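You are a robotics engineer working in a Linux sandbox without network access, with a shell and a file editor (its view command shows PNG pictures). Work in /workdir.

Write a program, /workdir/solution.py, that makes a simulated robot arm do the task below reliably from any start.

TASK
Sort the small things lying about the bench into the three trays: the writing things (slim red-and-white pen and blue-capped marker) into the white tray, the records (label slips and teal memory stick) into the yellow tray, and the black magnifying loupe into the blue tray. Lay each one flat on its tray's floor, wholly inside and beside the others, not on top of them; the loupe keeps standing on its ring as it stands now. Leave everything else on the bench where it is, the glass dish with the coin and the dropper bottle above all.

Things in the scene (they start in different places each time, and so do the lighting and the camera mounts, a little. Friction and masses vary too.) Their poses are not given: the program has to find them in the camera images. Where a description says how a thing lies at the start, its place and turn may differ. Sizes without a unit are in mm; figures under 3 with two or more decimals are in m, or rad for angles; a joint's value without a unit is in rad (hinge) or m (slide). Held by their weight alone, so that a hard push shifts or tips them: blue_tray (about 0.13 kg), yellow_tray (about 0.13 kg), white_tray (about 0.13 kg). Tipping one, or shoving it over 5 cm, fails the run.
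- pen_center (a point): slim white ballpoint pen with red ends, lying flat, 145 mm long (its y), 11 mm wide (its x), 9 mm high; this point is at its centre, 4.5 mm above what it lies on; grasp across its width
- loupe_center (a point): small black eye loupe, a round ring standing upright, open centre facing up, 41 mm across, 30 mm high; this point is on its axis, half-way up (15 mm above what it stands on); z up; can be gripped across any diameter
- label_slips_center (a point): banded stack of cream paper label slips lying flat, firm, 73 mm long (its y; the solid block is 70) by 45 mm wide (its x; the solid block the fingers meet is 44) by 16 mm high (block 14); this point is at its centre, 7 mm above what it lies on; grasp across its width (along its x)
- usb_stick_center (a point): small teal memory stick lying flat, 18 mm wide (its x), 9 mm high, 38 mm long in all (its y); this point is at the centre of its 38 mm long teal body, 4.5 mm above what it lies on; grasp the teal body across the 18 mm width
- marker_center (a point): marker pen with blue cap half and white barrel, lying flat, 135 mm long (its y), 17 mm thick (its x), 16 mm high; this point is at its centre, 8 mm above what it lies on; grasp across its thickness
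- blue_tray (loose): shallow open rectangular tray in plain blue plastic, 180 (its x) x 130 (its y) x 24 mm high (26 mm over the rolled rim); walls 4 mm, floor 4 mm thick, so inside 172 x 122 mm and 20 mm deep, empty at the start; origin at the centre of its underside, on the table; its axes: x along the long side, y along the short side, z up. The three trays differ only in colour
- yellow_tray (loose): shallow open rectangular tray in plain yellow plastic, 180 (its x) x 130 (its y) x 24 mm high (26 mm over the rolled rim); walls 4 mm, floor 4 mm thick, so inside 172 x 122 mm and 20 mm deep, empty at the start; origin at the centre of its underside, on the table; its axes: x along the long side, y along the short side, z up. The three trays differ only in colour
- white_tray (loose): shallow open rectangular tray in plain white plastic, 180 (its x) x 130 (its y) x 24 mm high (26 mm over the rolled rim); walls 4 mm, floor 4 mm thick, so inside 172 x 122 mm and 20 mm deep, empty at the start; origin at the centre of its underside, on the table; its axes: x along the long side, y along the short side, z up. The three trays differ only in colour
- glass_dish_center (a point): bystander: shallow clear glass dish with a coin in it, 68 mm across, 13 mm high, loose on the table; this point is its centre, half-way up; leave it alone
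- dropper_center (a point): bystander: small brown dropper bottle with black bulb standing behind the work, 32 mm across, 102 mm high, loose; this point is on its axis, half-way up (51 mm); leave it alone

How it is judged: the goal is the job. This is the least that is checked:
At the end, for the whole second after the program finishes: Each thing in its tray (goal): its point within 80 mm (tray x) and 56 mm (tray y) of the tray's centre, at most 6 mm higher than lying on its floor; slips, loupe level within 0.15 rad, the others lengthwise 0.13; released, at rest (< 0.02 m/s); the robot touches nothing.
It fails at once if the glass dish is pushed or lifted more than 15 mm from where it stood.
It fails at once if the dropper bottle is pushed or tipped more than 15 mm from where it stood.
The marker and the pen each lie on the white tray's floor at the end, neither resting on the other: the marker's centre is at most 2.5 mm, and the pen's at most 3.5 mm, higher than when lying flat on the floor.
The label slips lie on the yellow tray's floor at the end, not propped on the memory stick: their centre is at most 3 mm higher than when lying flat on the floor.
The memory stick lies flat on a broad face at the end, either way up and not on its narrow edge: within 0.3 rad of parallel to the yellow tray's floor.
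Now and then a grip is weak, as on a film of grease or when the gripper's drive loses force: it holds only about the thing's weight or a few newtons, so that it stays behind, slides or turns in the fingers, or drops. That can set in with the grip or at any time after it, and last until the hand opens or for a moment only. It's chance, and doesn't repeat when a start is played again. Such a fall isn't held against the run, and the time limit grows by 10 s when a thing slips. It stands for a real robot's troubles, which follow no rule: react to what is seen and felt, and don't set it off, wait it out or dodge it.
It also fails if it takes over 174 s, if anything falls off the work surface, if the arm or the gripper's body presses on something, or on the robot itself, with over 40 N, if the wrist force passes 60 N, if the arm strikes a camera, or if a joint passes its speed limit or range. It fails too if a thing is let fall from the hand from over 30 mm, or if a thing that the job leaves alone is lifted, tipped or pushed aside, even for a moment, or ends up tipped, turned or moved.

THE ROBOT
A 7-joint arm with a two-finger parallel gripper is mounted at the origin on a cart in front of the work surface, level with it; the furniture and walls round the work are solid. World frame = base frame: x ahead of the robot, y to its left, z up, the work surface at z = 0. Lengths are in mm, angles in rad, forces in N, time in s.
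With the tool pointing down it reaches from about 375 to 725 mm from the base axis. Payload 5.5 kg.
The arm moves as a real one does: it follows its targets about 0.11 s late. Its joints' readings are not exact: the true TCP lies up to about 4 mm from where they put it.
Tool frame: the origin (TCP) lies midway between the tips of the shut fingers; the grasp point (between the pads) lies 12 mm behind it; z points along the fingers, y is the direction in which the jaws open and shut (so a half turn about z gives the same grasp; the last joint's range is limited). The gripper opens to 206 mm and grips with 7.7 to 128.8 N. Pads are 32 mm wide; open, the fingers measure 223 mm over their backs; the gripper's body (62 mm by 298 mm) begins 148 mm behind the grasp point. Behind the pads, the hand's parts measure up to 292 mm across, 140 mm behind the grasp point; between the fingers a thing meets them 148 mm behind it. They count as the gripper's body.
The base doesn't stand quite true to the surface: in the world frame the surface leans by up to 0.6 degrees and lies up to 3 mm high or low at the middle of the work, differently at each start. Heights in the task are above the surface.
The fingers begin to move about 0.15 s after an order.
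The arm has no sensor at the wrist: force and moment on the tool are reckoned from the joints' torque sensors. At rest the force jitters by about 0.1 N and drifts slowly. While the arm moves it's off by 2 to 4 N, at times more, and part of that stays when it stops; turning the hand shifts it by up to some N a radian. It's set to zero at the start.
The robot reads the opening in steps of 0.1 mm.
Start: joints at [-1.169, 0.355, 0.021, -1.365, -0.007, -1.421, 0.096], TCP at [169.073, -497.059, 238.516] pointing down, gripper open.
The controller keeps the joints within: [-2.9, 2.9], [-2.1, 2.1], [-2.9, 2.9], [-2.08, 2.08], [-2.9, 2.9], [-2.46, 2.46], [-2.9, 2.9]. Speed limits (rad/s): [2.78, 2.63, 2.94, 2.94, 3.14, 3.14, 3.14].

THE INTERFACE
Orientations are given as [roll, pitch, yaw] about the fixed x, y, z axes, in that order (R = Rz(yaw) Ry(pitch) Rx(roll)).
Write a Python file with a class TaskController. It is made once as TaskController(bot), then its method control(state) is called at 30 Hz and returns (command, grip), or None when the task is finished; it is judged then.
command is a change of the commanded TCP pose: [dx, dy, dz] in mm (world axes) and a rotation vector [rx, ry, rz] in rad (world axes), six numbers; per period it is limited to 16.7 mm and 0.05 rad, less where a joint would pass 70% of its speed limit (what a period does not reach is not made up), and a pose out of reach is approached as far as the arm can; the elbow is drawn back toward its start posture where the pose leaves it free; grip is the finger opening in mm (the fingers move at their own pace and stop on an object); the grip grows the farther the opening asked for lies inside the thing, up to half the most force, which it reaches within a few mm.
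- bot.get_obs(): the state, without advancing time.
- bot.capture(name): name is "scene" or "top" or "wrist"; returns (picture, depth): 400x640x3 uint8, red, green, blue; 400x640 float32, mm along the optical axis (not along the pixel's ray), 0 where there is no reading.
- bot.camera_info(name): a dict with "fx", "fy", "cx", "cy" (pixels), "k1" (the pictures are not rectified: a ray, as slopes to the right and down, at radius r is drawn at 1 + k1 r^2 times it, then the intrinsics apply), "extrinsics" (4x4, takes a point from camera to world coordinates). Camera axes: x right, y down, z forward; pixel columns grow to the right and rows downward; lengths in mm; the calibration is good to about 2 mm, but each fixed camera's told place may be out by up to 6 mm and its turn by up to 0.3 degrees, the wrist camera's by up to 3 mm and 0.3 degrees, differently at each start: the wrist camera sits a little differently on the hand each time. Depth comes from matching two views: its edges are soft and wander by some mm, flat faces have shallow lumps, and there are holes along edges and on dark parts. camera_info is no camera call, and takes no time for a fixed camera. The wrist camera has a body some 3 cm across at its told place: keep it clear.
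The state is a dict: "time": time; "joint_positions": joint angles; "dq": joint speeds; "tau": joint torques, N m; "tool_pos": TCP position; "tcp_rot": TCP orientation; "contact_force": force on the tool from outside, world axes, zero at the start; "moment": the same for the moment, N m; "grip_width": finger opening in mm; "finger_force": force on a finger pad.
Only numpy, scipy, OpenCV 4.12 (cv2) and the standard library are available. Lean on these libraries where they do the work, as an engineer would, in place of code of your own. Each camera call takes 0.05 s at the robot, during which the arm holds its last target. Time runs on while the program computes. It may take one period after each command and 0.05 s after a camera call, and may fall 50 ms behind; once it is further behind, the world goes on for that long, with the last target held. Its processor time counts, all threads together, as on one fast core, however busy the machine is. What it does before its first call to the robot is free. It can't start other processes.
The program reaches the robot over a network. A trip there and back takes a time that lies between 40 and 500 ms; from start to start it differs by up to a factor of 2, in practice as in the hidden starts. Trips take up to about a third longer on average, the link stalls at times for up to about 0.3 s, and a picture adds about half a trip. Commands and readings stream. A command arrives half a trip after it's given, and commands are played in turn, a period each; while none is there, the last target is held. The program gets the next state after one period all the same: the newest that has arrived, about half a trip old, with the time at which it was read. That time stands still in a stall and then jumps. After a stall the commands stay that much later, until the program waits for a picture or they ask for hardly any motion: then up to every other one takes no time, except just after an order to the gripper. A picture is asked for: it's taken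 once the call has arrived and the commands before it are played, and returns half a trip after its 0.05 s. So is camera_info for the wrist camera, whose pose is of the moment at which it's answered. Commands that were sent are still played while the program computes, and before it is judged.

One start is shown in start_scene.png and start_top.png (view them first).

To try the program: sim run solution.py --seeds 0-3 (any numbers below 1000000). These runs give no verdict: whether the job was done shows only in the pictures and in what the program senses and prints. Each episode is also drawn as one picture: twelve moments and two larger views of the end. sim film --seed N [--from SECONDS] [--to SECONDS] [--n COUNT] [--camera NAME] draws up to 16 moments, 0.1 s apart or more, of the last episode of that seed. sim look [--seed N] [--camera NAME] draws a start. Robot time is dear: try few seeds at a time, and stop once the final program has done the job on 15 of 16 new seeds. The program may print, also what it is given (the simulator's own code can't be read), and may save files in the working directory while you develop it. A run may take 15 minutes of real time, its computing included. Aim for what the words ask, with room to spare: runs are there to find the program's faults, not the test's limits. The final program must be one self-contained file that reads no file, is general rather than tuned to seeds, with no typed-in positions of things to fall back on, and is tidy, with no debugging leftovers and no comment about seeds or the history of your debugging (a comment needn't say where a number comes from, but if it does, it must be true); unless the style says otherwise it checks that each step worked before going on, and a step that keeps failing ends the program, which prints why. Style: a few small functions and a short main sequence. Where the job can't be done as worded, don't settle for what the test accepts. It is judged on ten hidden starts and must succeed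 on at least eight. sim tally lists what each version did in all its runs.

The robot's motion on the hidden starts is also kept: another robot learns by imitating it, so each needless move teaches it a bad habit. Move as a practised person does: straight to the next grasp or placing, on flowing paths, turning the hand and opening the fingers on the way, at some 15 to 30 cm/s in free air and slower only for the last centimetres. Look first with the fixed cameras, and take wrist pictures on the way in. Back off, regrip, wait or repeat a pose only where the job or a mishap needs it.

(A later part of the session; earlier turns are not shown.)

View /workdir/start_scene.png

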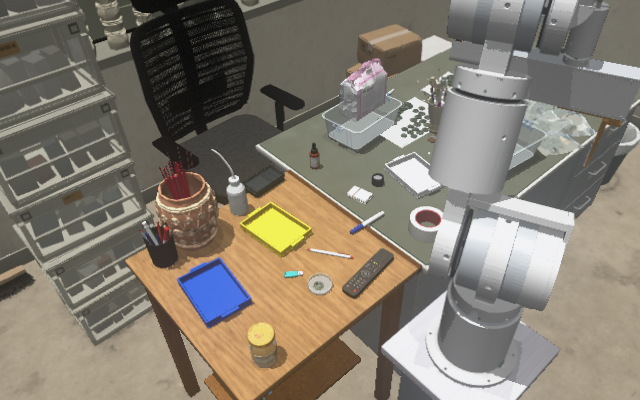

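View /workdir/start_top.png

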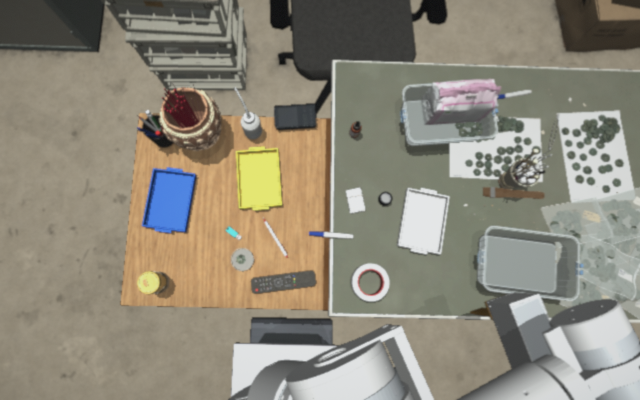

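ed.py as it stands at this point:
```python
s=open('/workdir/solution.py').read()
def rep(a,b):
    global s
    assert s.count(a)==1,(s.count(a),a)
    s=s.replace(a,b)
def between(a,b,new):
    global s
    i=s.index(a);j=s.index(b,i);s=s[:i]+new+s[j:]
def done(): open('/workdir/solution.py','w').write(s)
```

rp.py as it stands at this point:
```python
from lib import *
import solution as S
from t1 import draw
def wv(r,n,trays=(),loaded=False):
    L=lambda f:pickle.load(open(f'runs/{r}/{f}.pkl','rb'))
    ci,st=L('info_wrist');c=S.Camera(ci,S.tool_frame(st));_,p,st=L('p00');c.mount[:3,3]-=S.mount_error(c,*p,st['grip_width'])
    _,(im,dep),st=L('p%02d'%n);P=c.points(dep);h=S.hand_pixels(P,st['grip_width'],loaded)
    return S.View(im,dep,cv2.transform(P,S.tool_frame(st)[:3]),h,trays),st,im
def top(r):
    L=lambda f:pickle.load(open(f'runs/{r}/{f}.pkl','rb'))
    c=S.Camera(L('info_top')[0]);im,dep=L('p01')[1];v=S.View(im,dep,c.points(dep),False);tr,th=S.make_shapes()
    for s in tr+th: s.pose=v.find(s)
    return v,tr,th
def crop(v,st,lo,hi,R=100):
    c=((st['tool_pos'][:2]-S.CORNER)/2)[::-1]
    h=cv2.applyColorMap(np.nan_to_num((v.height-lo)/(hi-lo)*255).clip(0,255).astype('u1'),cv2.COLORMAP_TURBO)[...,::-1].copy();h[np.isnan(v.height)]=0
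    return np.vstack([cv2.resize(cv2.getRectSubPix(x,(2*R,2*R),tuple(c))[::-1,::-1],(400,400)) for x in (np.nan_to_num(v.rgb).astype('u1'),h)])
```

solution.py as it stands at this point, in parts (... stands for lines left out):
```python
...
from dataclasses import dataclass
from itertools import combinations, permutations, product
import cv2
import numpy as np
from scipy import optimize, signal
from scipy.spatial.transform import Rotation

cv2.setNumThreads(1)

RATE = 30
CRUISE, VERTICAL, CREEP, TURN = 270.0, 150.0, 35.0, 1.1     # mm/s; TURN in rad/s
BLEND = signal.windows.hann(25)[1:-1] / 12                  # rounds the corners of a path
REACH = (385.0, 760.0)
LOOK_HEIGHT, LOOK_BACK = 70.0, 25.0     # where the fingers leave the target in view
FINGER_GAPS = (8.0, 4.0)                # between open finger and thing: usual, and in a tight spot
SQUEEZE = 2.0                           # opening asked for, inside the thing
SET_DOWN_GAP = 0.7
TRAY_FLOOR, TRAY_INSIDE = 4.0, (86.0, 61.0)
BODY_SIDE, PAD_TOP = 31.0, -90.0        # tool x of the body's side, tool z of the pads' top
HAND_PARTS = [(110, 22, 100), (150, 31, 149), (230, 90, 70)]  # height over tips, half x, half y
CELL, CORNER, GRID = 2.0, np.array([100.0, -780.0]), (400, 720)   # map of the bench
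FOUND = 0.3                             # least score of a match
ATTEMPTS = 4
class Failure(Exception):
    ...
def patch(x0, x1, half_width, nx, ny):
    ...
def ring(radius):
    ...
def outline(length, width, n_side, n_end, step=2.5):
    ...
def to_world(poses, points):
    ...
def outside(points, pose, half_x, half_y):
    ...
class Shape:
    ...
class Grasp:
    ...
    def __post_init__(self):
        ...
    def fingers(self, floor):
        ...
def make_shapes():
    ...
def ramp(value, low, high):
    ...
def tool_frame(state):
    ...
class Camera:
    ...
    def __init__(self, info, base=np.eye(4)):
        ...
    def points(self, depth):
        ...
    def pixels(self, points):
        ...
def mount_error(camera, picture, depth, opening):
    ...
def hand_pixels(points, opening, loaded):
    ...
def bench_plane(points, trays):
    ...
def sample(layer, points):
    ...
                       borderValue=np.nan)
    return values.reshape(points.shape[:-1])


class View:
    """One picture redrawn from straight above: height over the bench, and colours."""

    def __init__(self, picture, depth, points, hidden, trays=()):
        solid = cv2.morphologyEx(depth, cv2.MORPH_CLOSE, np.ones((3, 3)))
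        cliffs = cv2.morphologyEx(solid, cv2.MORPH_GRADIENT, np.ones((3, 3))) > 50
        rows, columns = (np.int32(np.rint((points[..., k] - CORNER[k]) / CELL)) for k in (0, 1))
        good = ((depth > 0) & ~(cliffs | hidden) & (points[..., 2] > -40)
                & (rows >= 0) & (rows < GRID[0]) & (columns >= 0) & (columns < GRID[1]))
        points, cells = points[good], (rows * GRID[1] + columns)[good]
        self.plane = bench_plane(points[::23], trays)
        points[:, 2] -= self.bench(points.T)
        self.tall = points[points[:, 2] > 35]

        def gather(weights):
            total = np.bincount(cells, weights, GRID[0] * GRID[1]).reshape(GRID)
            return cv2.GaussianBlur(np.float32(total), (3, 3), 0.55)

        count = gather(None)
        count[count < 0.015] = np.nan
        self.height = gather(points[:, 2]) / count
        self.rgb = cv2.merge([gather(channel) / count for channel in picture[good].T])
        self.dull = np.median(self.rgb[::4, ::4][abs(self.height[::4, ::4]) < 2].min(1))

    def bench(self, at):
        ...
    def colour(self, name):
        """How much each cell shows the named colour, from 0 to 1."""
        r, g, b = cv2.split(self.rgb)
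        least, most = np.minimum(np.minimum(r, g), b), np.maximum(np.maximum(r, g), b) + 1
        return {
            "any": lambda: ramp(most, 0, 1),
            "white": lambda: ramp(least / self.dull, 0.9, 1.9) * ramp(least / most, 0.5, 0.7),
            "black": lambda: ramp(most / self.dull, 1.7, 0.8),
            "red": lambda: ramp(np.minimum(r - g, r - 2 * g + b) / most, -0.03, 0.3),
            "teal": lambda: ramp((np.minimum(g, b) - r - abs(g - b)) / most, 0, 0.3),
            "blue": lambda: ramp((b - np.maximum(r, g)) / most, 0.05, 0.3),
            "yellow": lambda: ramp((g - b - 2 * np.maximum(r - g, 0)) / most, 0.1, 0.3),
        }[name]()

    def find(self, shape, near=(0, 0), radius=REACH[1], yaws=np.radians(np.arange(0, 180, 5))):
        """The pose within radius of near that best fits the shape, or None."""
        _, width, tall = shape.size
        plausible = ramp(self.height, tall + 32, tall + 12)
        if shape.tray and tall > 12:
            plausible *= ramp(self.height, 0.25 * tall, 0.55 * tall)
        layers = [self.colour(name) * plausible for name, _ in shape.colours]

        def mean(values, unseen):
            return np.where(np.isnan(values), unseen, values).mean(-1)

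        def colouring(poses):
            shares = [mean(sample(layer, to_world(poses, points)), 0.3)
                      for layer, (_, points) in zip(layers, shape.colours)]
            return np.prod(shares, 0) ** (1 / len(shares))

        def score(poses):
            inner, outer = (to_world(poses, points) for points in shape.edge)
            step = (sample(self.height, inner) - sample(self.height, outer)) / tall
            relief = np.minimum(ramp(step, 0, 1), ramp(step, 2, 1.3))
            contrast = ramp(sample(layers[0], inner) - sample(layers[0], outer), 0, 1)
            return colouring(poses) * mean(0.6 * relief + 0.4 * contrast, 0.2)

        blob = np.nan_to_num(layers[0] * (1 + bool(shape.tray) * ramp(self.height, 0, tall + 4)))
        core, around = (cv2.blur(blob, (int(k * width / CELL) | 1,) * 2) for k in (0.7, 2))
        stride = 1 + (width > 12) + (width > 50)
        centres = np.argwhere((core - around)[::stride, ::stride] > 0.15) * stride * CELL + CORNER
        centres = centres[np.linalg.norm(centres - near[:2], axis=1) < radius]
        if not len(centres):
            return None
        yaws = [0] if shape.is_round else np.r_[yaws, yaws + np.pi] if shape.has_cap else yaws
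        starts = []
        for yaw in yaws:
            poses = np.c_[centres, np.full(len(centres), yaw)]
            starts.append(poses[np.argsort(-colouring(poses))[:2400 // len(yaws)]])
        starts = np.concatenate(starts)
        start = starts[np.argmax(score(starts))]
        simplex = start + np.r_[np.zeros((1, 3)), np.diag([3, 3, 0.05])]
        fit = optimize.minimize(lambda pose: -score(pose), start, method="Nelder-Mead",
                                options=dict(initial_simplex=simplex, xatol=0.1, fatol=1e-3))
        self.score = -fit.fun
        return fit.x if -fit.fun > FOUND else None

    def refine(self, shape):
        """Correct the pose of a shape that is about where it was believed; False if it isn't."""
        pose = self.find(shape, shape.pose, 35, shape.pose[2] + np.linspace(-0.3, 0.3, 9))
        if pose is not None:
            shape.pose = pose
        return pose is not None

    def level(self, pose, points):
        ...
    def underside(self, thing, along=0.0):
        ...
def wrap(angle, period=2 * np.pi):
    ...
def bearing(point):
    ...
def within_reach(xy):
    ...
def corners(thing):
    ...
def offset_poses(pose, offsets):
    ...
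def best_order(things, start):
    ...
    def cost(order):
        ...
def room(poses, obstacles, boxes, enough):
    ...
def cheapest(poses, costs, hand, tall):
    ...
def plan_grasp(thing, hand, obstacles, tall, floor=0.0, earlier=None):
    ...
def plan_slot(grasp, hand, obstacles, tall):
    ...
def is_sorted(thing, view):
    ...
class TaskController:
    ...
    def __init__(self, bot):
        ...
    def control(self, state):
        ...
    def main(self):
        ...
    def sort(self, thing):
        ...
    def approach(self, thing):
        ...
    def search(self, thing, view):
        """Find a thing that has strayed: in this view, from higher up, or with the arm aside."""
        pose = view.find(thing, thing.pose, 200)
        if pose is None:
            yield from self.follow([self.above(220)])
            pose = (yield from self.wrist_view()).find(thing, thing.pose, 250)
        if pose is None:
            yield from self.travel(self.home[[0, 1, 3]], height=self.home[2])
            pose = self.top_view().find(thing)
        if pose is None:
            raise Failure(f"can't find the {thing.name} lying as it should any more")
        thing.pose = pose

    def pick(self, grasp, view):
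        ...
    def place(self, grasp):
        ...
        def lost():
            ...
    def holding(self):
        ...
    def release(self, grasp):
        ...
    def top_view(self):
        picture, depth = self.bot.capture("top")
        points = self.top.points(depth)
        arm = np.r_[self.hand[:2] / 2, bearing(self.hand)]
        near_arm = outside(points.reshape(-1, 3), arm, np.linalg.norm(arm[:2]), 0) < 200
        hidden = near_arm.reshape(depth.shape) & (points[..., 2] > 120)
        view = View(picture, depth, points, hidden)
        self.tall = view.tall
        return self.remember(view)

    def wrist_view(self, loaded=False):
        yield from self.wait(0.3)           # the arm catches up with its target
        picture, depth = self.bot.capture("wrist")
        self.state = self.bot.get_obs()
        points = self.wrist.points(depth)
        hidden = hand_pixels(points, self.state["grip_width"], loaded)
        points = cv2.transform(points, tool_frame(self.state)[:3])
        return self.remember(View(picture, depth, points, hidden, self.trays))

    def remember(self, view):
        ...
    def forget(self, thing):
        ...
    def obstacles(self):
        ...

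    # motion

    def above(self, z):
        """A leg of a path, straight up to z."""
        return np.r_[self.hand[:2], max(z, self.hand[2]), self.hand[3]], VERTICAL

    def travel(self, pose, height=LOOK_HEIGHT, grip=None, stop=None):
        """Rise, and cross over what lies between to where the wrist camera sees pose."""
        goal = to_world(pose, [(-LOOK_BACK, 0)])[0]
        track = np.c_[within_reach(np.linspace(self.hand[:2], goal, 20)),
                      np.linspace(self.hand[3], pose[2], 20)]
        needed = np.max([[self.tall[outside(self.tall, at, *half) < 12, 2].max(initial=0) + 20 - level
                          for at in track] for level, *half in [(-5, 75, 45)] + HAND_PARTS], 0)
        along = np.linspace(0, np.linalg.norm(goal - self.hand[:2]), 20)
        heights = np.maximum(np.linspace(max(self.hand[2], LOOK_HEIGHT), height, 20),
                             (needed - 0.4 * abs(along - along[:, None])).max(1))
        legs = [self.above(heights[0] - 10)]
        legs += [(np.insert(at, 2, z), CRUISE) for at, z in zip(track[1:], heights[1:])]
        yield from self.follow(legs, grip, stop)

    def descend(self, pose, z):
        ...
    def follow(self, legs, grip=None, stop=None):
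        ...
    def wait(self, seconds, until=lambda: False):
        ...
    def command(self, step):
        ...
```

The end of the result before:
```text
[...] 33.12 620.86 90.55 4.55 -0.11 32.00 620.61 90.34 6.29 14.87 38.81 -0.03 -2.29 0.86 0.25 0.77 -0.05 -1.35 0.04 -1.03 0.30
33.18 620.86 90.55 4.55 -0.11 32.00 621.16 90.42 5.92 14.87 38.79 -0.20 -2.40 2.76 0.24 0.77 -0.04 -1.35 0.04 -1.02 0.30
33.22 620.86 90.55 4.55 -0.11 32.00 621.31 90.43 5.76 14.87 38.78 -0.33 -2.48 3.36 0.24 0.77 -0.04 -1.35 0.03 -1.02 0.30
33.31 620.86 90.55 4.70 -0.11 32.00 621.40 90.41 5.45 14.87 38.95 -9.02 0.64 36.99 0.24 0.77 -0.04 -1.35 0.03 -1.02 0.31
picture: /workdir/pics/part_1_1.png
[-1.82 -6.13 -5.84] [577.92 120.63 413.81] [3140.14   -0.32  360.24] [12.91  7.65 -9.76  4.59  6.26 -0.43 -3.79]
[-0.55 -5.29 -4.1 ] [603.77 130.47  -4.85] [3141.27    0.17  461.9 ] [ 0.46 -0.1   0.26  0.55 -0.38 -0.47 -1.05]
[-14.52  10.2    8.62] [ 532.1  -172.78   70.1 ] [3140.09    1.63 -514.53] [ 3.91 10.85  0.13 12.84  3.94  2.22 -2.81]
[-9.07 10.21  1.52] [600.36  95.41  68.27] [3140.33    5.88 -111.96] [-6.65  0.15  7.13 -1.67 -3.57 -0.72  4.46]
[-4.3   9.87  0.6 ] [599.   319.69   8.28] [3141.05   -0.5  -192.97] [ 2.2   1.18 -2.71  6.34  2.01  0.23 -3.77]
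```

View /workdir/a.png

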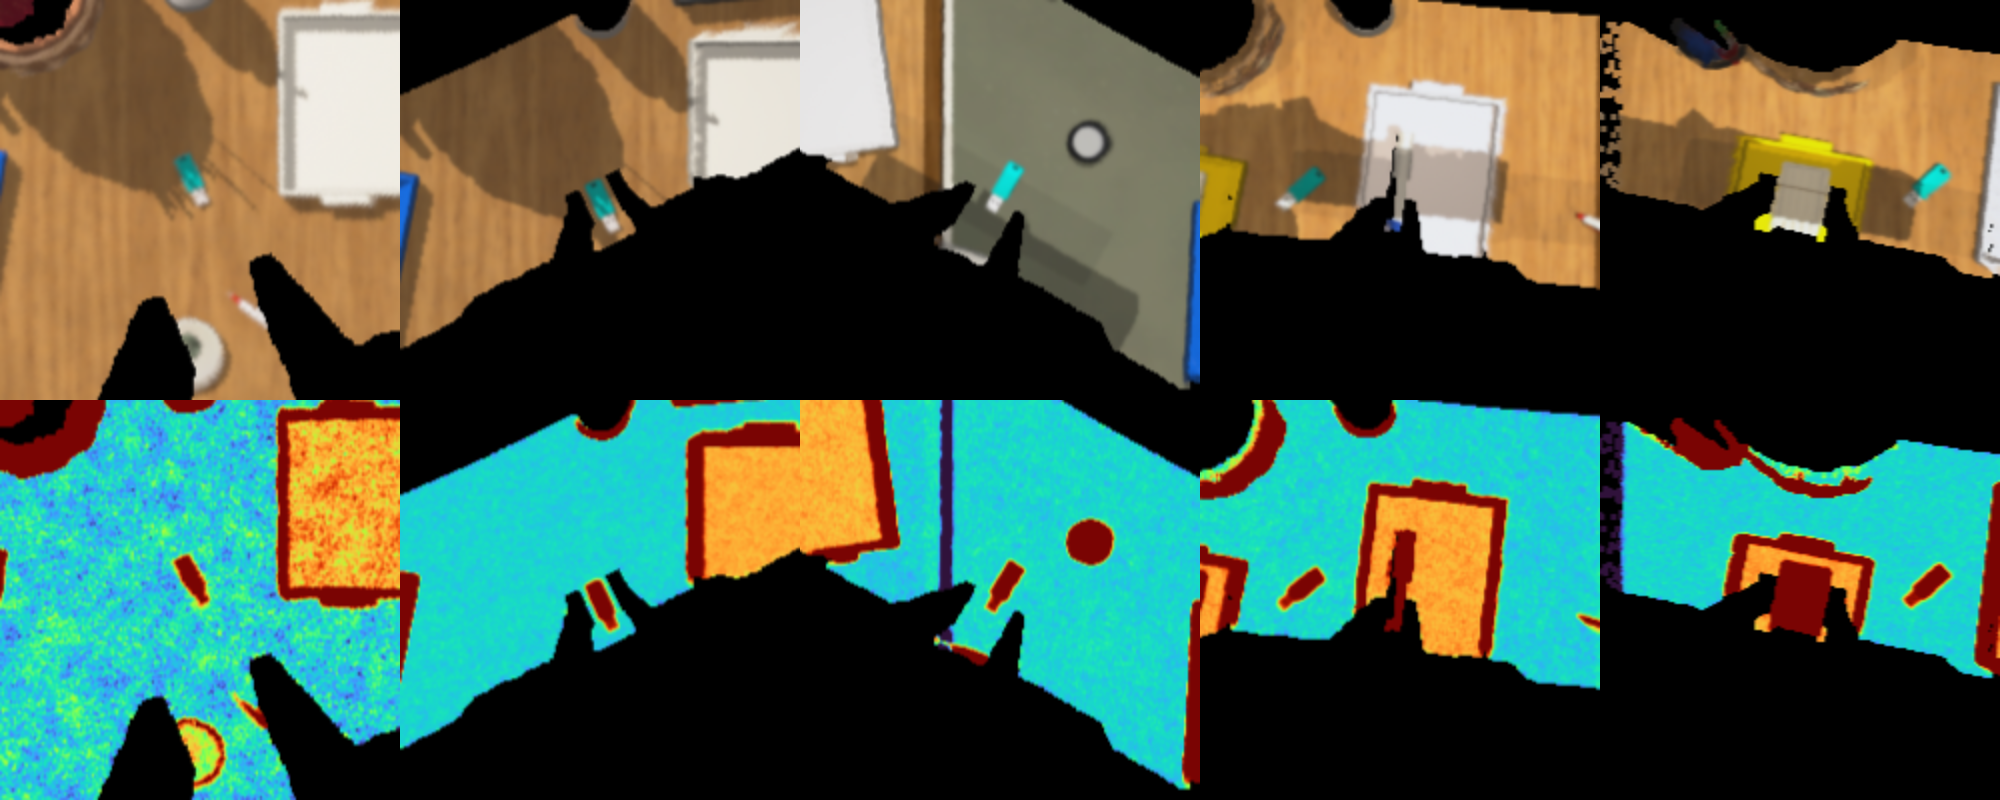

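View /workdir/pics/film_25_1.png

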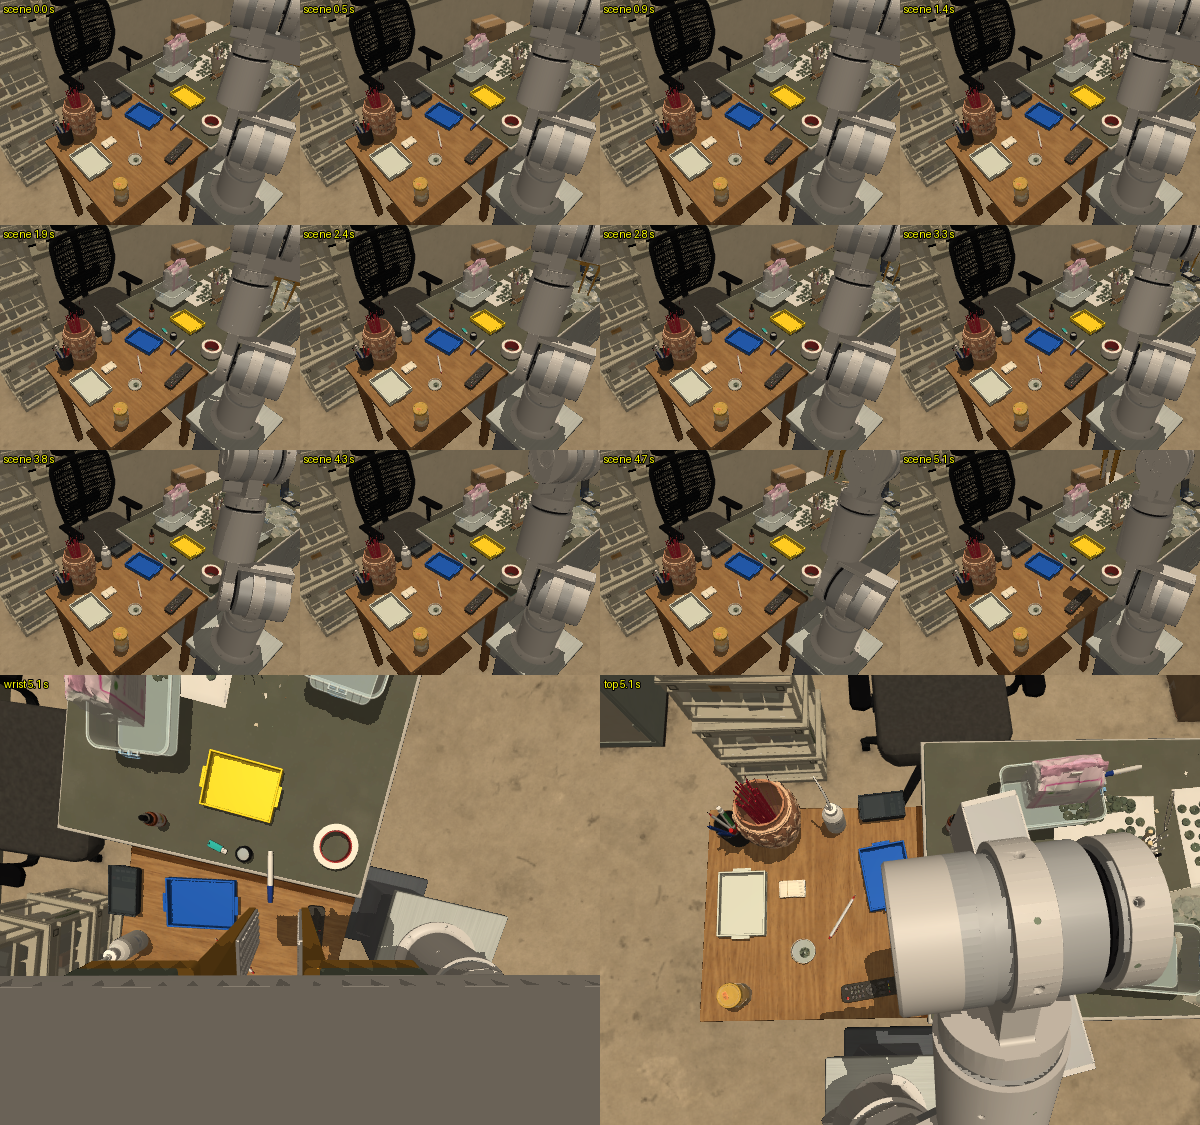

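```bash
cd /workdir; python3 - <<'E'
from ed import *
rep("LOOK_HEIGHT, LOOK_BACK = 70.0, 25.0 ","CARRY_HEIGHT = 85.0\nLOOK_HEIGHT, LOOK_BACK = 58.0, 14.0 ")
rep("SQUEEZE = 2.0","SQUEEZE = 4.0");rep("SET_DOWN_GAP = 0.7","SET_DOWN_GAP = 1.5")
between("FOUND =","ATTEMPTS","LIKELY, CERTAIN = 0.2, 0.36             # match scores: for a thing known to be there, or not\n")
rep("yaws=np.radians(np.arange(0, 180, 5))):","least=LIKELY,\n             yaws=np.radians(np.arange(0, 180, 5))):")
rep("> FOUND","> least");rep("35, shape.pose[2]","35, yaws=shape.pose[2]")
rep("thing.pose, 200)","thing.pose, 200, CERTAIN)");rep("thing.pose, 250)","thing.pose, 250, CERTAIN)");rep("top_view().find(thing)","top_view().find(thing, least=CERTAIN)")
rep("hidden, trays=()):","hidden, trays=(), close=False):\n        self.close = close                  # then heights are sharp, but the hand casts a shadow")
rep("hidden, self.trays)","hidden, self.trays, close=True)")
rep("        return {\n","        bright = (0.6, 1.4) if self.close else (0.9, 1.9)\n        return {\n");rep("self.dull, 0.9, 1.9)","self.dull, *bright)")
rep("shape.tray and tall > 12","shape.tray and (self.close or tall > 12)")
rep("hidden = near_arm.reshape(depth.shape) & (points[..., 2] > 120)","hidden = points[..., 2] > np.where(near_arm.reshape(depth.shape), 120, 300)\n        hidden = cv2.dilate(np.uint8(hidden & (depth > 0)), np.ones((7, 7))) > 0")
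rep("0) < 200","0) < 260")
rep("height=LOOK_HEIGHT, grip","height=LOOK_HEIGHT, grip")
rep("np.linspace(max(self.hand[2], LOOK_HEIGHT), height, 20)","np.linspace(*np.maximum([self.hand[2], height], CARRY_HEIGHT), 20)")
rep("heights[0] - 10)]","heights[0] - 10)]")
rep("        yield from self.follow(legs, grip, stop)","        legs += [(np.insert(track[-1], 2, height), SINK)]\n        yield from self.follow(legs, grip, stop)")
rep("CRUISE, VERTICAL, CREEP, TURN = 270.0, 150.0, 35.0, 1.1     # mm/s; TURN in rad/s","CRUISE, VERTICAL, SINK, CREEP = 270.0, 150.0, 60.0, 35.0    # mm/s\nTURN = 1.1                                                  # rad/s")
done()
E
cat solution.py devtail.py probetail.py > probe.py; sim run probe.py --seeds 6,11 | grep -v drawn; cat solution.py devtail.py > dev.py; sim run dev.py --seeds 1,5; cat runs/316022/log.txt runs/350321/log.txt
```

```text
seed 6: ran (20.13 s, 0.88 s of it while the program computed)
  peaks (forces smoothed over 0.04 s; joint_speed as a share of its limit): {'wrist_N': 12.85, 'joint_speed': 0.24}
  printed:
    /workdir/runs/333363
    loupe False touch-seen 0.29 low 0.87
    memory stick False touch-seen -0.03 low 0.23
    All five things are in their trays.
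seed 11: ran (21.26 s, 0.38 s of it while the program computed)
  peaks (forces smoothed over 0.04 s; joint_speed as a share of its limit): {'wrist_N': 15.18, 'joint_speed': 0.29}
  printed:
    /workdir/runs/311456
    memory stick False touch-seen 0.90 low 0.31
    loupe False touch-seen 0.27 low 0.86
    All five things are in their trays.
2 run
seed 1: ran (58.29 s, 1.07 s of it while the program computed)
  peaks (forces smoothed over 0.04 s; joint_speed as a share of its limit): {'wrist_N': 7.31, 'joint_speed': 0.32}
  printed:
    /workdir/runs/350321
    All five things are in their trays.
seed 5: ran (60.7 s, 0.65 s of it while the program computed)
  peaks (forces smoothed over 0.04 s; joint_speed as a share of its limit): {'wrist_N': 13.02, 'joint_speed': 0.45}
  printed:
    /workdir/runs/316022
    All five things are in their trays.
seed 1 drawn, picture: /workdir/pics/film_29_1.png
seed 5 drawn, picture: /workdir/pics/film_29_5.png
2 run
pic 0 wrist t 0.49 [ 169.15 -497.08  238.42] w 205.5 f 0.0
pic 1 top t 0.88 [ 169.15 -497.07  238.41] w 205.5 f 0.0
  find white tray 0.49 [624.72  70.39   3.03] d None under 2.6 bench -5.2
  find yellow tray 0.48 [569.31 332.38   2.95] d None under 4.4 bench -3.6
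  find blue tray 0.47 [ 568.28 -435.03    3.05] d None under 2.9 bench -8.2
  find pen 0.57 [ 563.8  -144.2     1.16] d None under -2.2 bench -6.4
  find marker 0.51 [451.52 157.18   4.25] d None under 1.9 bench -4.6
  find label slips 0.56 [ 652.85 -191.62    1.91] d None under -3.4 bench -6.8
  find memory stick 0.38 [620.58 190.71   2.34] d None under 0.5 bench -4.5
  find loupe 0.66 [ 557.82 -315.93   -0.02] d None under -0.3 bench -7.5
pic 2 wrist t 4.86 [ 551.62 -302.85   57.69] w 57.0 f 0.0
  find loupe 0.92 [ 555.12 -312.14    0.01] d [-2.7   3.79  0.03] under 0.1 bench -4.6
descend [ 555.12 -312.14   -1.17] 3.5 from [ 552.71 -302.9    58.     -1.2 ]
pic 3 wrist t 9.48 [ 537.27 -420.78   58.41] w 39.3 f 64.3
  find blue tray 0.42 [ 568.36 -430.91    3.05] d [ 0.08  4.12 -0.  ] under 4.2 bench -5.8
descend [ 543.47 -428.57   -1.14] 7.7 from [ 537.53 -420.01   58.     -1.14]
pic 4 wrist t 11.53 [ 543.36 -429.62    8.32] w 57.0 f 0.0
  find loupe 0.77 [ 543.76 -428.06    0.03] d [0.29 0.51 1.17] under 4.1 bench -5.7
pic 5 wrist t 14.96 [ 648.29 -178.76   58.55] w 60.0 f 0.0
  find label slips 0.67 [ 648.74 -188.49    1.85] d [-4.1   3.13 -0.06] under -0.7 bench -3.8
descend [ 648.74 -188.49   -1.29] -0.7 from [ 648.19 -178.41   58.     -1.23]
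pic 6 wrist t 21.27 [535.2  352.88  57.97] w 44.6 f 64.2
  find yellow tray 0.35 [562.89 328.38   2.95] d [-6.42 -4.   -0.01] under 3.9 bench 0.4
descend [599.2  321.27  -0.19] 8.6 from [535.56 353.02  58.    -1.76]
pic 7 wrist t 24.66 [599.47 320.77   8.99] w 60.0 f 0.0
  find label slips 0.44 [599.97 319.95  -0.18] d [ 0.77 -1.33  0.02] under 3.0 bench 0.7
pic 8 wrist t 28.29 [445.51 144.12  58.39] w 32.0 f 0.0
  find marker 0.71 [448.38 154.29   4.29] d [-3.14 -2.89  0.03] under 0.4 bench -0.4
descend [448.38 154.29   1.14] 2.6 from [445.31 144.63  58.     1.11]
pic 9 wrist t 33.71 [613.12  94.51  57.75] w 14.6 f 64.4
  find white tray 0.38 [620.56  68.38   3.03] d [-4.16 -2.01  0.01] under 4.0 bench 0.1
descend [623.01  91.25  -0.11] 8.9 from [613.37  94.8   58.    -0.11]
pic 10 wrist t 35.91 [622.44  90.8    8.11] w 32.0 f 0.0
  find marker 0.44 [624.01  90.47   3.03] d [ 0.99 -0.78  3.14] under 4.4 bench -0.3
pic 11 wrist t 39.66 [ 558.18 -157.55   58.36] w 25.0 f 0.0
  find pen 0.89 [ 562.18 -142.2     1.15] d [-1.62  1.99 -0.01] under 0.5 bench -2.5
descend [ 562.18 -142.2     1.15] -0.5 from [ 558.18 -157.02   58.      1.16]
pic 12 wrist t 45.17 [603.89  46.7   57.63] w 8.5 f 64.2
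  find white tray 0.36 [620.18  70.79   3.03] d [-0.38  2.41 -0.01] under 4.1 bench 0.3
descend [617.53  47.94  -0.12] 7.6 from [604.19  47.    58.    -0.11]
pic 13 wrist t 47.25 [616.65  47.48   6.21] w 25.0 f 0.0
  find pen 0.37 [617.8   47.03  -0.13] d [ 0.27 -0.91 -0.02] under 4.0 bench -1.5
pic 14 wrist t 50.47 [610.47 180.34  58.3 ] w 78.0 f 0.0
  find memory stick 0.83 [617.87 189.73   2.28] d [-2.72 -0.97 -0.06] under 0.1 bench 0.2
descend [620.06 191.61   0.71] 2.2 from [610.54 180.95  58.     0.77]
pic 15 wrist t 55.88 [505.31 338.7   56.67] w 37.0 f 64.4
  find yellow tray 0.47 [562.65 329.69   2.95] d [-0.24  1.3   0.  ] under 4.2 bench 0.9
descend [522.27 337.44  -0.19] 8.7 from [505.97 339.52  58.    -0.19]
pic 16 wrist t 58.05 [521.78 336.67   7.82] w 77.9 f 0.0
  find memory stick 0.77 [519.56 337.5    1.39] d [ 0.12 -0.48  0.01] under 4.0 bench 0.6
pic 0 wrist t 0.38 [ 169.1  -496.98  238.34] w 205.5 f 0.0
pic 1 top t 0.66 [ 169.14 -497.07  238.4 ] w 205.5 f 0.0
  find white tray 0.44 [566.79 399.87   0.01] d None under 3.5 bench 1.0
  find yellow tray 0.44 [ 590.29 -317.25   -0.04] d None under 3.2 bench -0.1
  find blue tray 0.51 [639.27  -4.75   0.17] d None under 3.5 bench -0.1
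  find pen 0.55 [522.94 123.71   2.6 ] d None under -3.7 bench 1.0
  find marker 0.57 [ 475.04 -114.17    1.75] d None under -1.9 bench 1.1
  find label slips 0.63 [605.34 260.76   1.62] d None under 0.4 bench 0.5
  find memory stick 0.50 [ 630.86 -159.7     2.87] d None under -1.8 bench -0.2
  find loupe 0.61 [ 551.83 -158.6    -0.02] d None under -1.3 bench 0.4
pic 2 wrist t 4.81 [ 472.29 -100.89   58.2 ] w 32.0 f 0.0
  find marker 0.74 [ 476.34 -120.2     1.77] d [ 1.3  -6.03  0.02] under 0.7 bench -0.0
descend [ 476.34 -120.2    -1.37] 3.0 from [ 472.56 -100.39   58.     -1.39]
pic 3 wrist t 11.04 [552.66 422.05  58.44] w 14.7 f 64.4
  find white tray 0.39 [566.79 388.18   0.02] d [ -0.   -11.69   0.01] under 4.1 bench -2.0
descend [567.34 365.19   0.02] 6.4 from [552.5  422.68  58.     0.01]
pic 4 wrist t 13.38 [567.52 364.74   6.81] w 32.0 f 0.0
  find marker 0.46 [570.68 363.93   3.16] d [ 3.34 -1.26  3.14] under 4.5 bench -1.5
pic 5 wrist t 16.15 [590.63 259.14  57.84] w 78.0 f 0.0
  find label slips 0.71 [605.   253.71   1.57] d [-0.34 -7.05 -0.05] under -0.9 bench -2.7
descend [612.04 253.71  -0.  ] 0.2 from [591.36 260.01  58.     0.05]
pic 6 wrist t 22.39 [ 553.91 -302.05   58.09] w 69.7 f 64.2
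  find yellow tray 0.29 [ 591.64 -322.87   -0.04] d [ 1.35 -5.62 -0.  ] under 4.3 bench -0.2
descend [ 561.7  -321.75   -0.04] 8.5 from [ 553.83 -301.89   58.     -1.61]
pic 7 wrist t 25.70 [ 561.74 -322.27    8.88] w 86.0 f 0.0
  find label slips 0.65 [ 552.98 -320.63    1.57] d [-1.68  0.85  0.04] under 3.3 bench -1.0
pic 8 wrist t 28.75 [ 617.03 -156.21   58.21] w 34.0 f 0.0
  find memory stick 0.80 [ 630.46 -166.16    2.89] d [-0.4  -6.47  0.02] under 0.5 bench -2.3
descend [ 630.46 -166.16   -0.25] -0.2 from [ 617.39 -155.89   58.     -0.28]
pic 9 wrist t 33.55 [ 620.96 -324.63   58.13] w 17.4 f 64.4
  find yellow tray 0.29 [ 589.81 -319.31   -0.04] d [-1.83  3.55 -0.01] under 4.4 bench -1.8
descend [ 633.77 -321.23   -0.04] 5.3 from [ 621.62 -323.99   58.     -0.04]
pic 10 wrist t 35.59 [ 633.47 -322.42    5.7 ] w 34.0 f 0.0
  find memory stick 0.52 [ 633.92 -322.12   -0.01] d [ 0.15 -0.89  0.03] under 4.3 bench -1.9
pic 11 wrist t 38.65 [ 539.81 -150.82   57.17] w 57.0 f 0.0
  find loupe 0.83 [ 550.66 -163.02   -0.1 ] d [-1.17 -4.42 -0.07] under 0.5 bench -1.6
descend [ 550.66 -163.02   -0.49] 6.5 from [ 540.36 -150.57   58.     -0.61]
pic 12 wrist t 43.41 [600.98  -4.89  58.15] w 39.1 f 64.4
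  find blue tray 0.49 [637.02 -11.54   0.18] d [-2.25 -6.79  0.  ] under 3.9 bench -2.6
descend [612.4  -15.9   -0.35] 11.2 from [601.49  -4.23  58.    -0.35]
pic 13 wrist t 45.39 [612.33 -17.13  11.6 ] w 57.0 f 0.0
  find loupe 0.68 [613.21 -18.56   0.04] d [ 0.81 -2.67  0.39] under 3.8 bench -1.9
pic 14 wrist t 48.35 [511.36 130.31  58.67] w 25.0 f 0.0
  find pen 0.71 [523.66 114.51   2.6 ] d [ 0.72 -9.2  -0.01] under 0.2 bench -1.4
descend [523.66 114.51  -0.55] 0.7 from [510.93 130.91  58.    -0.54]
pic 15 wrist t 53.66 [551.62 409.68  57.85] w 8.2 f 64.2
  find white tray 0.40 [567.04 389.38   0.02] d [ 0.25  1.2  -0.  ] under 4.1 bench -1.7
descend [566.57 412.38   0.02] 5.8 from [552.24 410.84  58.     0.02]
pic 16 wrist t 55.72 [566.12 410.35   5.43] w 24.9 f 0.0
  find pen 0.35 [562.09 410.69   0.01] d [-4.49 -1.68 -0.02] under 4.2 bench -2.0
```

View /workdir/pics/film_29_5.png

```bash
cd /workdir; awk '$1>43.9 && $1<47.6 && NR%3==0' runs/316022/trace.txt; python3 - <<'E'
from rp import *
np.set_printoptions(linewidth=250,precision=1,suppress=True)
o=[]
for r in (316022,350321):
  row=[]
  for n in (3,6,9,12,15):
    L=lambda f:pickle.load(open(f'runs/{r}/{f}.pkl','rb'))
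    ci,st=L('info_wrist');c=S.Camera(ci,S.tool_frame(st));_,p,st=L('p00');c.mount[:3,3]-=S.mount_error(c,*p,st['grip_width'])
    _,(im,dep),st=L('p%02d'%n);P=c.points(dep)[dep>0];w=st['grip_width']
    Q=P[(abs(P[:,1])<w/5)&(abs(P[:,2])<40)]
    print(w,' '.join('%5.1f'%np.median(Q[abs(Q[:,0]-x)<3,2]) if (abs(Q[:,0]-x)<3).any() else '    .' for x in range(-48,84,6)))
    row.append(cv2.resize(im[120:300,240:360],None,fx=3,fy=3))
  o.append(np.hstack(row))
save('a.png',np.vstack(o))
E
```

View /workdir/a.png

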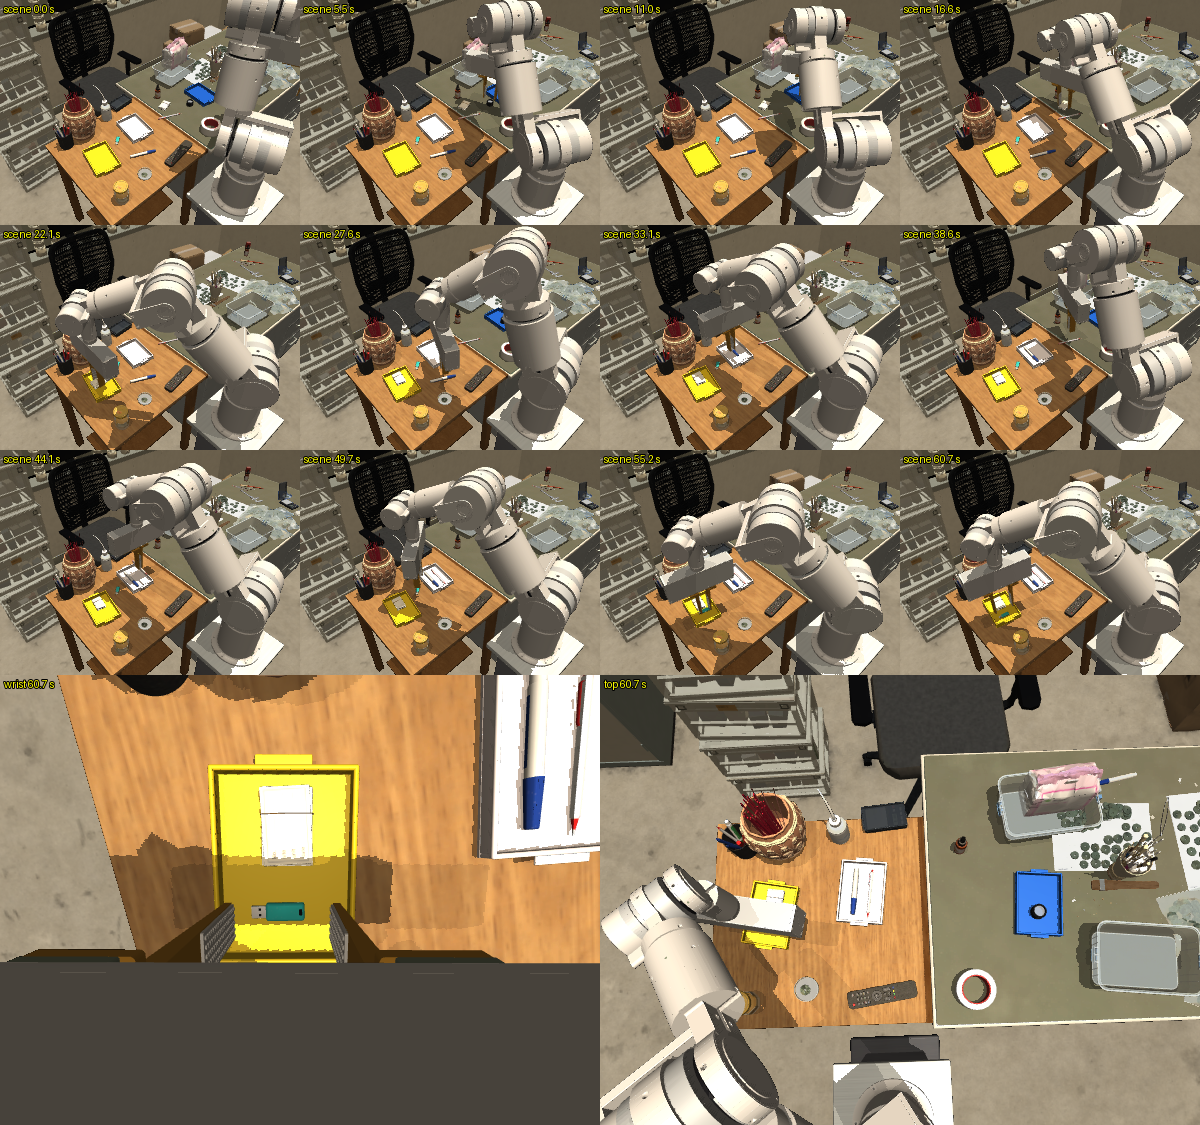

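```text
43.91 604.18 46.92 68.08 -0.11 5.00 604.24 31.62 89.47 8.45 64.15 -1.31 -2.88 0.76 0.21 0.65 -0.13 -1.33 0.09 -1.15 0.06
44.02 604.19 47.00 63.59 -0.11 5.00 605.72 41.62 86.49 8.45 64.15 -0.29 -2.84 0.50 0.22 0.66 -0.14 -1.32 0.09 -1.15 0.13
44.11 604.19 47.00 60.46 -0.11 5.00 604.60 45.64 82.94 8.45 64.15 -1.19 -2.77 -0.13 0.23 0.67 -0.14 -1.32 0.09 -1.15 0.17
44.22 604.19 47.00 58.75 -0.11 5.00 608.02 46.29 78.42 8.45 64.15 0.42 -4.06 1.64 0.23 0.67 -0.14 -1.33 0.09 -1.14 0.19
44.31 604.19 47.00 58.12 -0.11 5.00 606.88 48.46 71.64 8.45 64.15 0.28 -3.60 1.67 0.23 0.68 -0.13 -1.34 0.09 -1.12 0.20
44.42 604.19 47.00 58.00 -0.11 5.00 603.75 49.56 63.81 8.45 64.15 -0.48 -2.97 0.29 0.23 0.68 -0.12 -1.35 0.09 -1.11 0.20
44.52 604.19 47.00 58.00 -0.11 5.00 603.11 48.64 60.02 8.45 64.15 -0.93 -2.71 0.72 0.22 0.69 -0.11 -1.35 0.08 -1.11 0.20
44.61 604.19 47.00 58.00 -0.11 5.00 603.83 47.38 58.90 8.45 64.15 -0.91 -2.65 1.49 0.22 0.69 -0.11 -1.36 0.08 -1.10 0.20
44.72 604.19 47.00 58.00 -0.11 5.00 604.19 46.53 57.94 8.45 64.15 -0.43 -2.18 0.85 0.21 0.69 -0.10 -1.36 0.07 -1.10 0.21
45.21 604.23 47.00 57.98 -0.11 5.00 604.04 46.70 57.94 8.45 64.15 -0.89 -2.28 0.46 0.20 0.68 -0.08 -1.36 0.06 -1.10 0.22
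45.32 604.75 47.04 57.61 -0.11 5.00 604.16 46.72 58.18 8.45 64.15 -0.95 -2.23 0.00 0.20 0.68 -0.08 -1.36 0.06 -1.10 0.22
45.43 606.37 47.15 55.99 -0.11 5.00 604.16 46.69 58.19 8.45 64.15 -1.01 -2.09 -0.20 0.20 0.68 -0.08 -1.36 0.06 -1.10 0.22
45.53 609.13 47.35 51.85 -0.11 5.00 604.31 46.22 58.35 8.45 64.15 -1.05 -2.28 -0.04 0.20 0.68 -0.08 -1.36 0.06 -1.10 0.22
45.63 612.38 47.58 44.58 -0.11 5.00 604.74 46.37 58.29 8.45 64.15 -1.45 -2.40 -0.14 0.20 0.68 -0.08 -1.37 0.05 -1.10 0.22
45.73 615.19 47.78 35.02 -0.11 5.00 605.85 46.96 57.80 8.45 64.15 -1.24 -2.63 -0.02 0.20 0.68 -0.07 -1.37 0.05 -1.10 0.23
45.83 616.90 47.90 25.15 -0.12 5.00 607.62 46.98 56.05 8.45 64.15 -1.32 -2.76 1.52 0.19 0.68 -0.06 -1.37 0.05 -1.09 0.23
45.93 617.48 47.94 17.06 -0.12 5.00 610.36 46.93 50.73 8.45 64.15 -2.12 -2.25 2.14 0.19 0.69 -0.06 -1.36 0.04 -1.09 0.23
46.02 617.53 47.94 11.82 -0.12 5.00 614.12 47.10 42.56 8.45 64.15 -1.12 -2.90 1.79 0.18 0.71 -0.05 -1.36 0.04 -1.07 0.24
46.13 617.53 47.94 9.13 -0.12 5.00 617.77 47.66 30.79 8.45 64.15 -2.39 -2.99 0.67 0.18 0.72 -0.05 -1.36 0.04 -1.06 0.24
46.23 617.53 47.94 8.02 -0.12 5.00 620.24 48.04 22.24 8.45 64.15 0.19 -2.45 1.60 0.18 0.74 -0.05 -1.36 0.04 -1.04 0.24
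46.33 617.53 47.94 7.64 -0.12 5.00 619.03 47.76 14.69 8.45 64.15 -0.23 -2.55 0.94 0.18 0.74 -0.04 -1.37 0.03 -1.03 0.24
46.43 617.53 47.94 7.57 -0.12 5.00 617.09 47.43 10.09 8.45 64.15 -0.39 -3.21 0.26 0.17 0.75 -0.04 -1.38 0.03 -1.02 0.25
46.50 617.53 47.94 7.57 -0.12 25.00 617.10 47.46 9.08 8.45 64.15 -0.41 -3.27 0.29 0.17 0.75 -0.04 -1.38 0.03 -1.02 0.25
46.62 617.53 47.94 7.57 -0.12 25.00 618.01 47.63 8.52 8.45 64.15 -0.43 -3.06 0.48 0.17 0.75 -0.03 -1.38 0.03 -1.01 0.25
46.73 617.53 47.94 7.57 -0.12 25.00 618.04 47.63 7.97 8.45 64.15 -0.63 -3.22 0.20 0.17 0.75 -0.03 -1.38 0.02 -1.01 0.25
46.83 617.53 47.94 7.57 -0.12 25.00 617.49 47.53 7.34 8.45 64.15 -0.44 -2.94 0.65 0.17 0.75 -0.03 -1.38 0.02 -1.01 0.25
47.40 617.53 47.94 7.71 -0.12 25.00 617.23 47.56 7.33 25.04 0.00 -0.33 -2.31 -0.15 0.16 0.74 -0.02 -1.39 0.01 -1.01 0.26
47.49 617.53 47.94 8.83 -0.12 25.00 617.42 47.58 7.68 25.04 0.00 -0.36 -2.18 -0.03 0.16 0.74 -0.02 -1.39 0.01 -1.01 0.26
39.269     .  20.4     .   9.3  -7.0 -19.9 -15.1 -16.4 -17.0 -15.8 -15.4 -17.2     .     .     .     .     .     .     .     .     .  38.6
44.619     .     .     . -11.0 -10.8 -10.7 -10.8 -10.8 -10.5 -10.4 -10.6 -10.4 -10.2 -10.1  -9.0     .     .     .     .     .     .  33.6
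14.552     .     .     . -12.7 -12.7 -12.3 -12.0 -12.2 -11.9 -12.0 -12.2 -12.1 -12.4 -12.3 -12.5 -12.4 -12.3 -12.2 -11.3 -11.1     .     .
8.453000000000001     .     .     .     .  -8.4 -19.0 -17.4  -9.8  -6.8  -7.3  -6.7  -6.9  -6.5  -6.7  -6.4  -6.7  -6.5  -6.6  -5.8   0.9     .     .
37.022     .  31.3  30.6  29.9  35.6  13.0  -4.4  -6.8  -6.6  -5.9     .     .     .     .     .     .     .     .  38.5  37.9  37.9  37.9
14.659     .     . -13.7 -13.0 -13.3 -13.0 -12.9 -12.9 -12.9 -12.8 -12.8 -12.6 -12.8 -12.6 -12.7 -12.9 -12.8 -12.8 -11.9 -11.2     .     .
69.657  27.3   9.0   1.3 -10.7 -11.4 -11.4 -11.3 -11.2 -11.1 -10.8 -10.6  -8.6     .     .     .     .     .     .     .     .     .  32.6
17.441  35.8   1.2     .  -4.7  -5.4  -6.6  -7.5  -7.3  -7.4  -7.1  -7.2  -6.3     .     .     .     .     .  35.3  35.4  36.1     .     .
39.055   5.4  -2.1  20.8  12.0  -8.0 -21.3 -16.0 -16.5 -17.5 -16.9 -15.5 -18.8 -12.6     .     .     .     .     .     .     .     .     .
8.238999999999999     .     .     .     .     . -34.7 -34.5 -16.0  -9.1  -6.4  -5.9  -5.8  -5.4  -5.3  -5.2  -5.4  -5.1  -4.9  -3.4  -1.2   9.1     .
```

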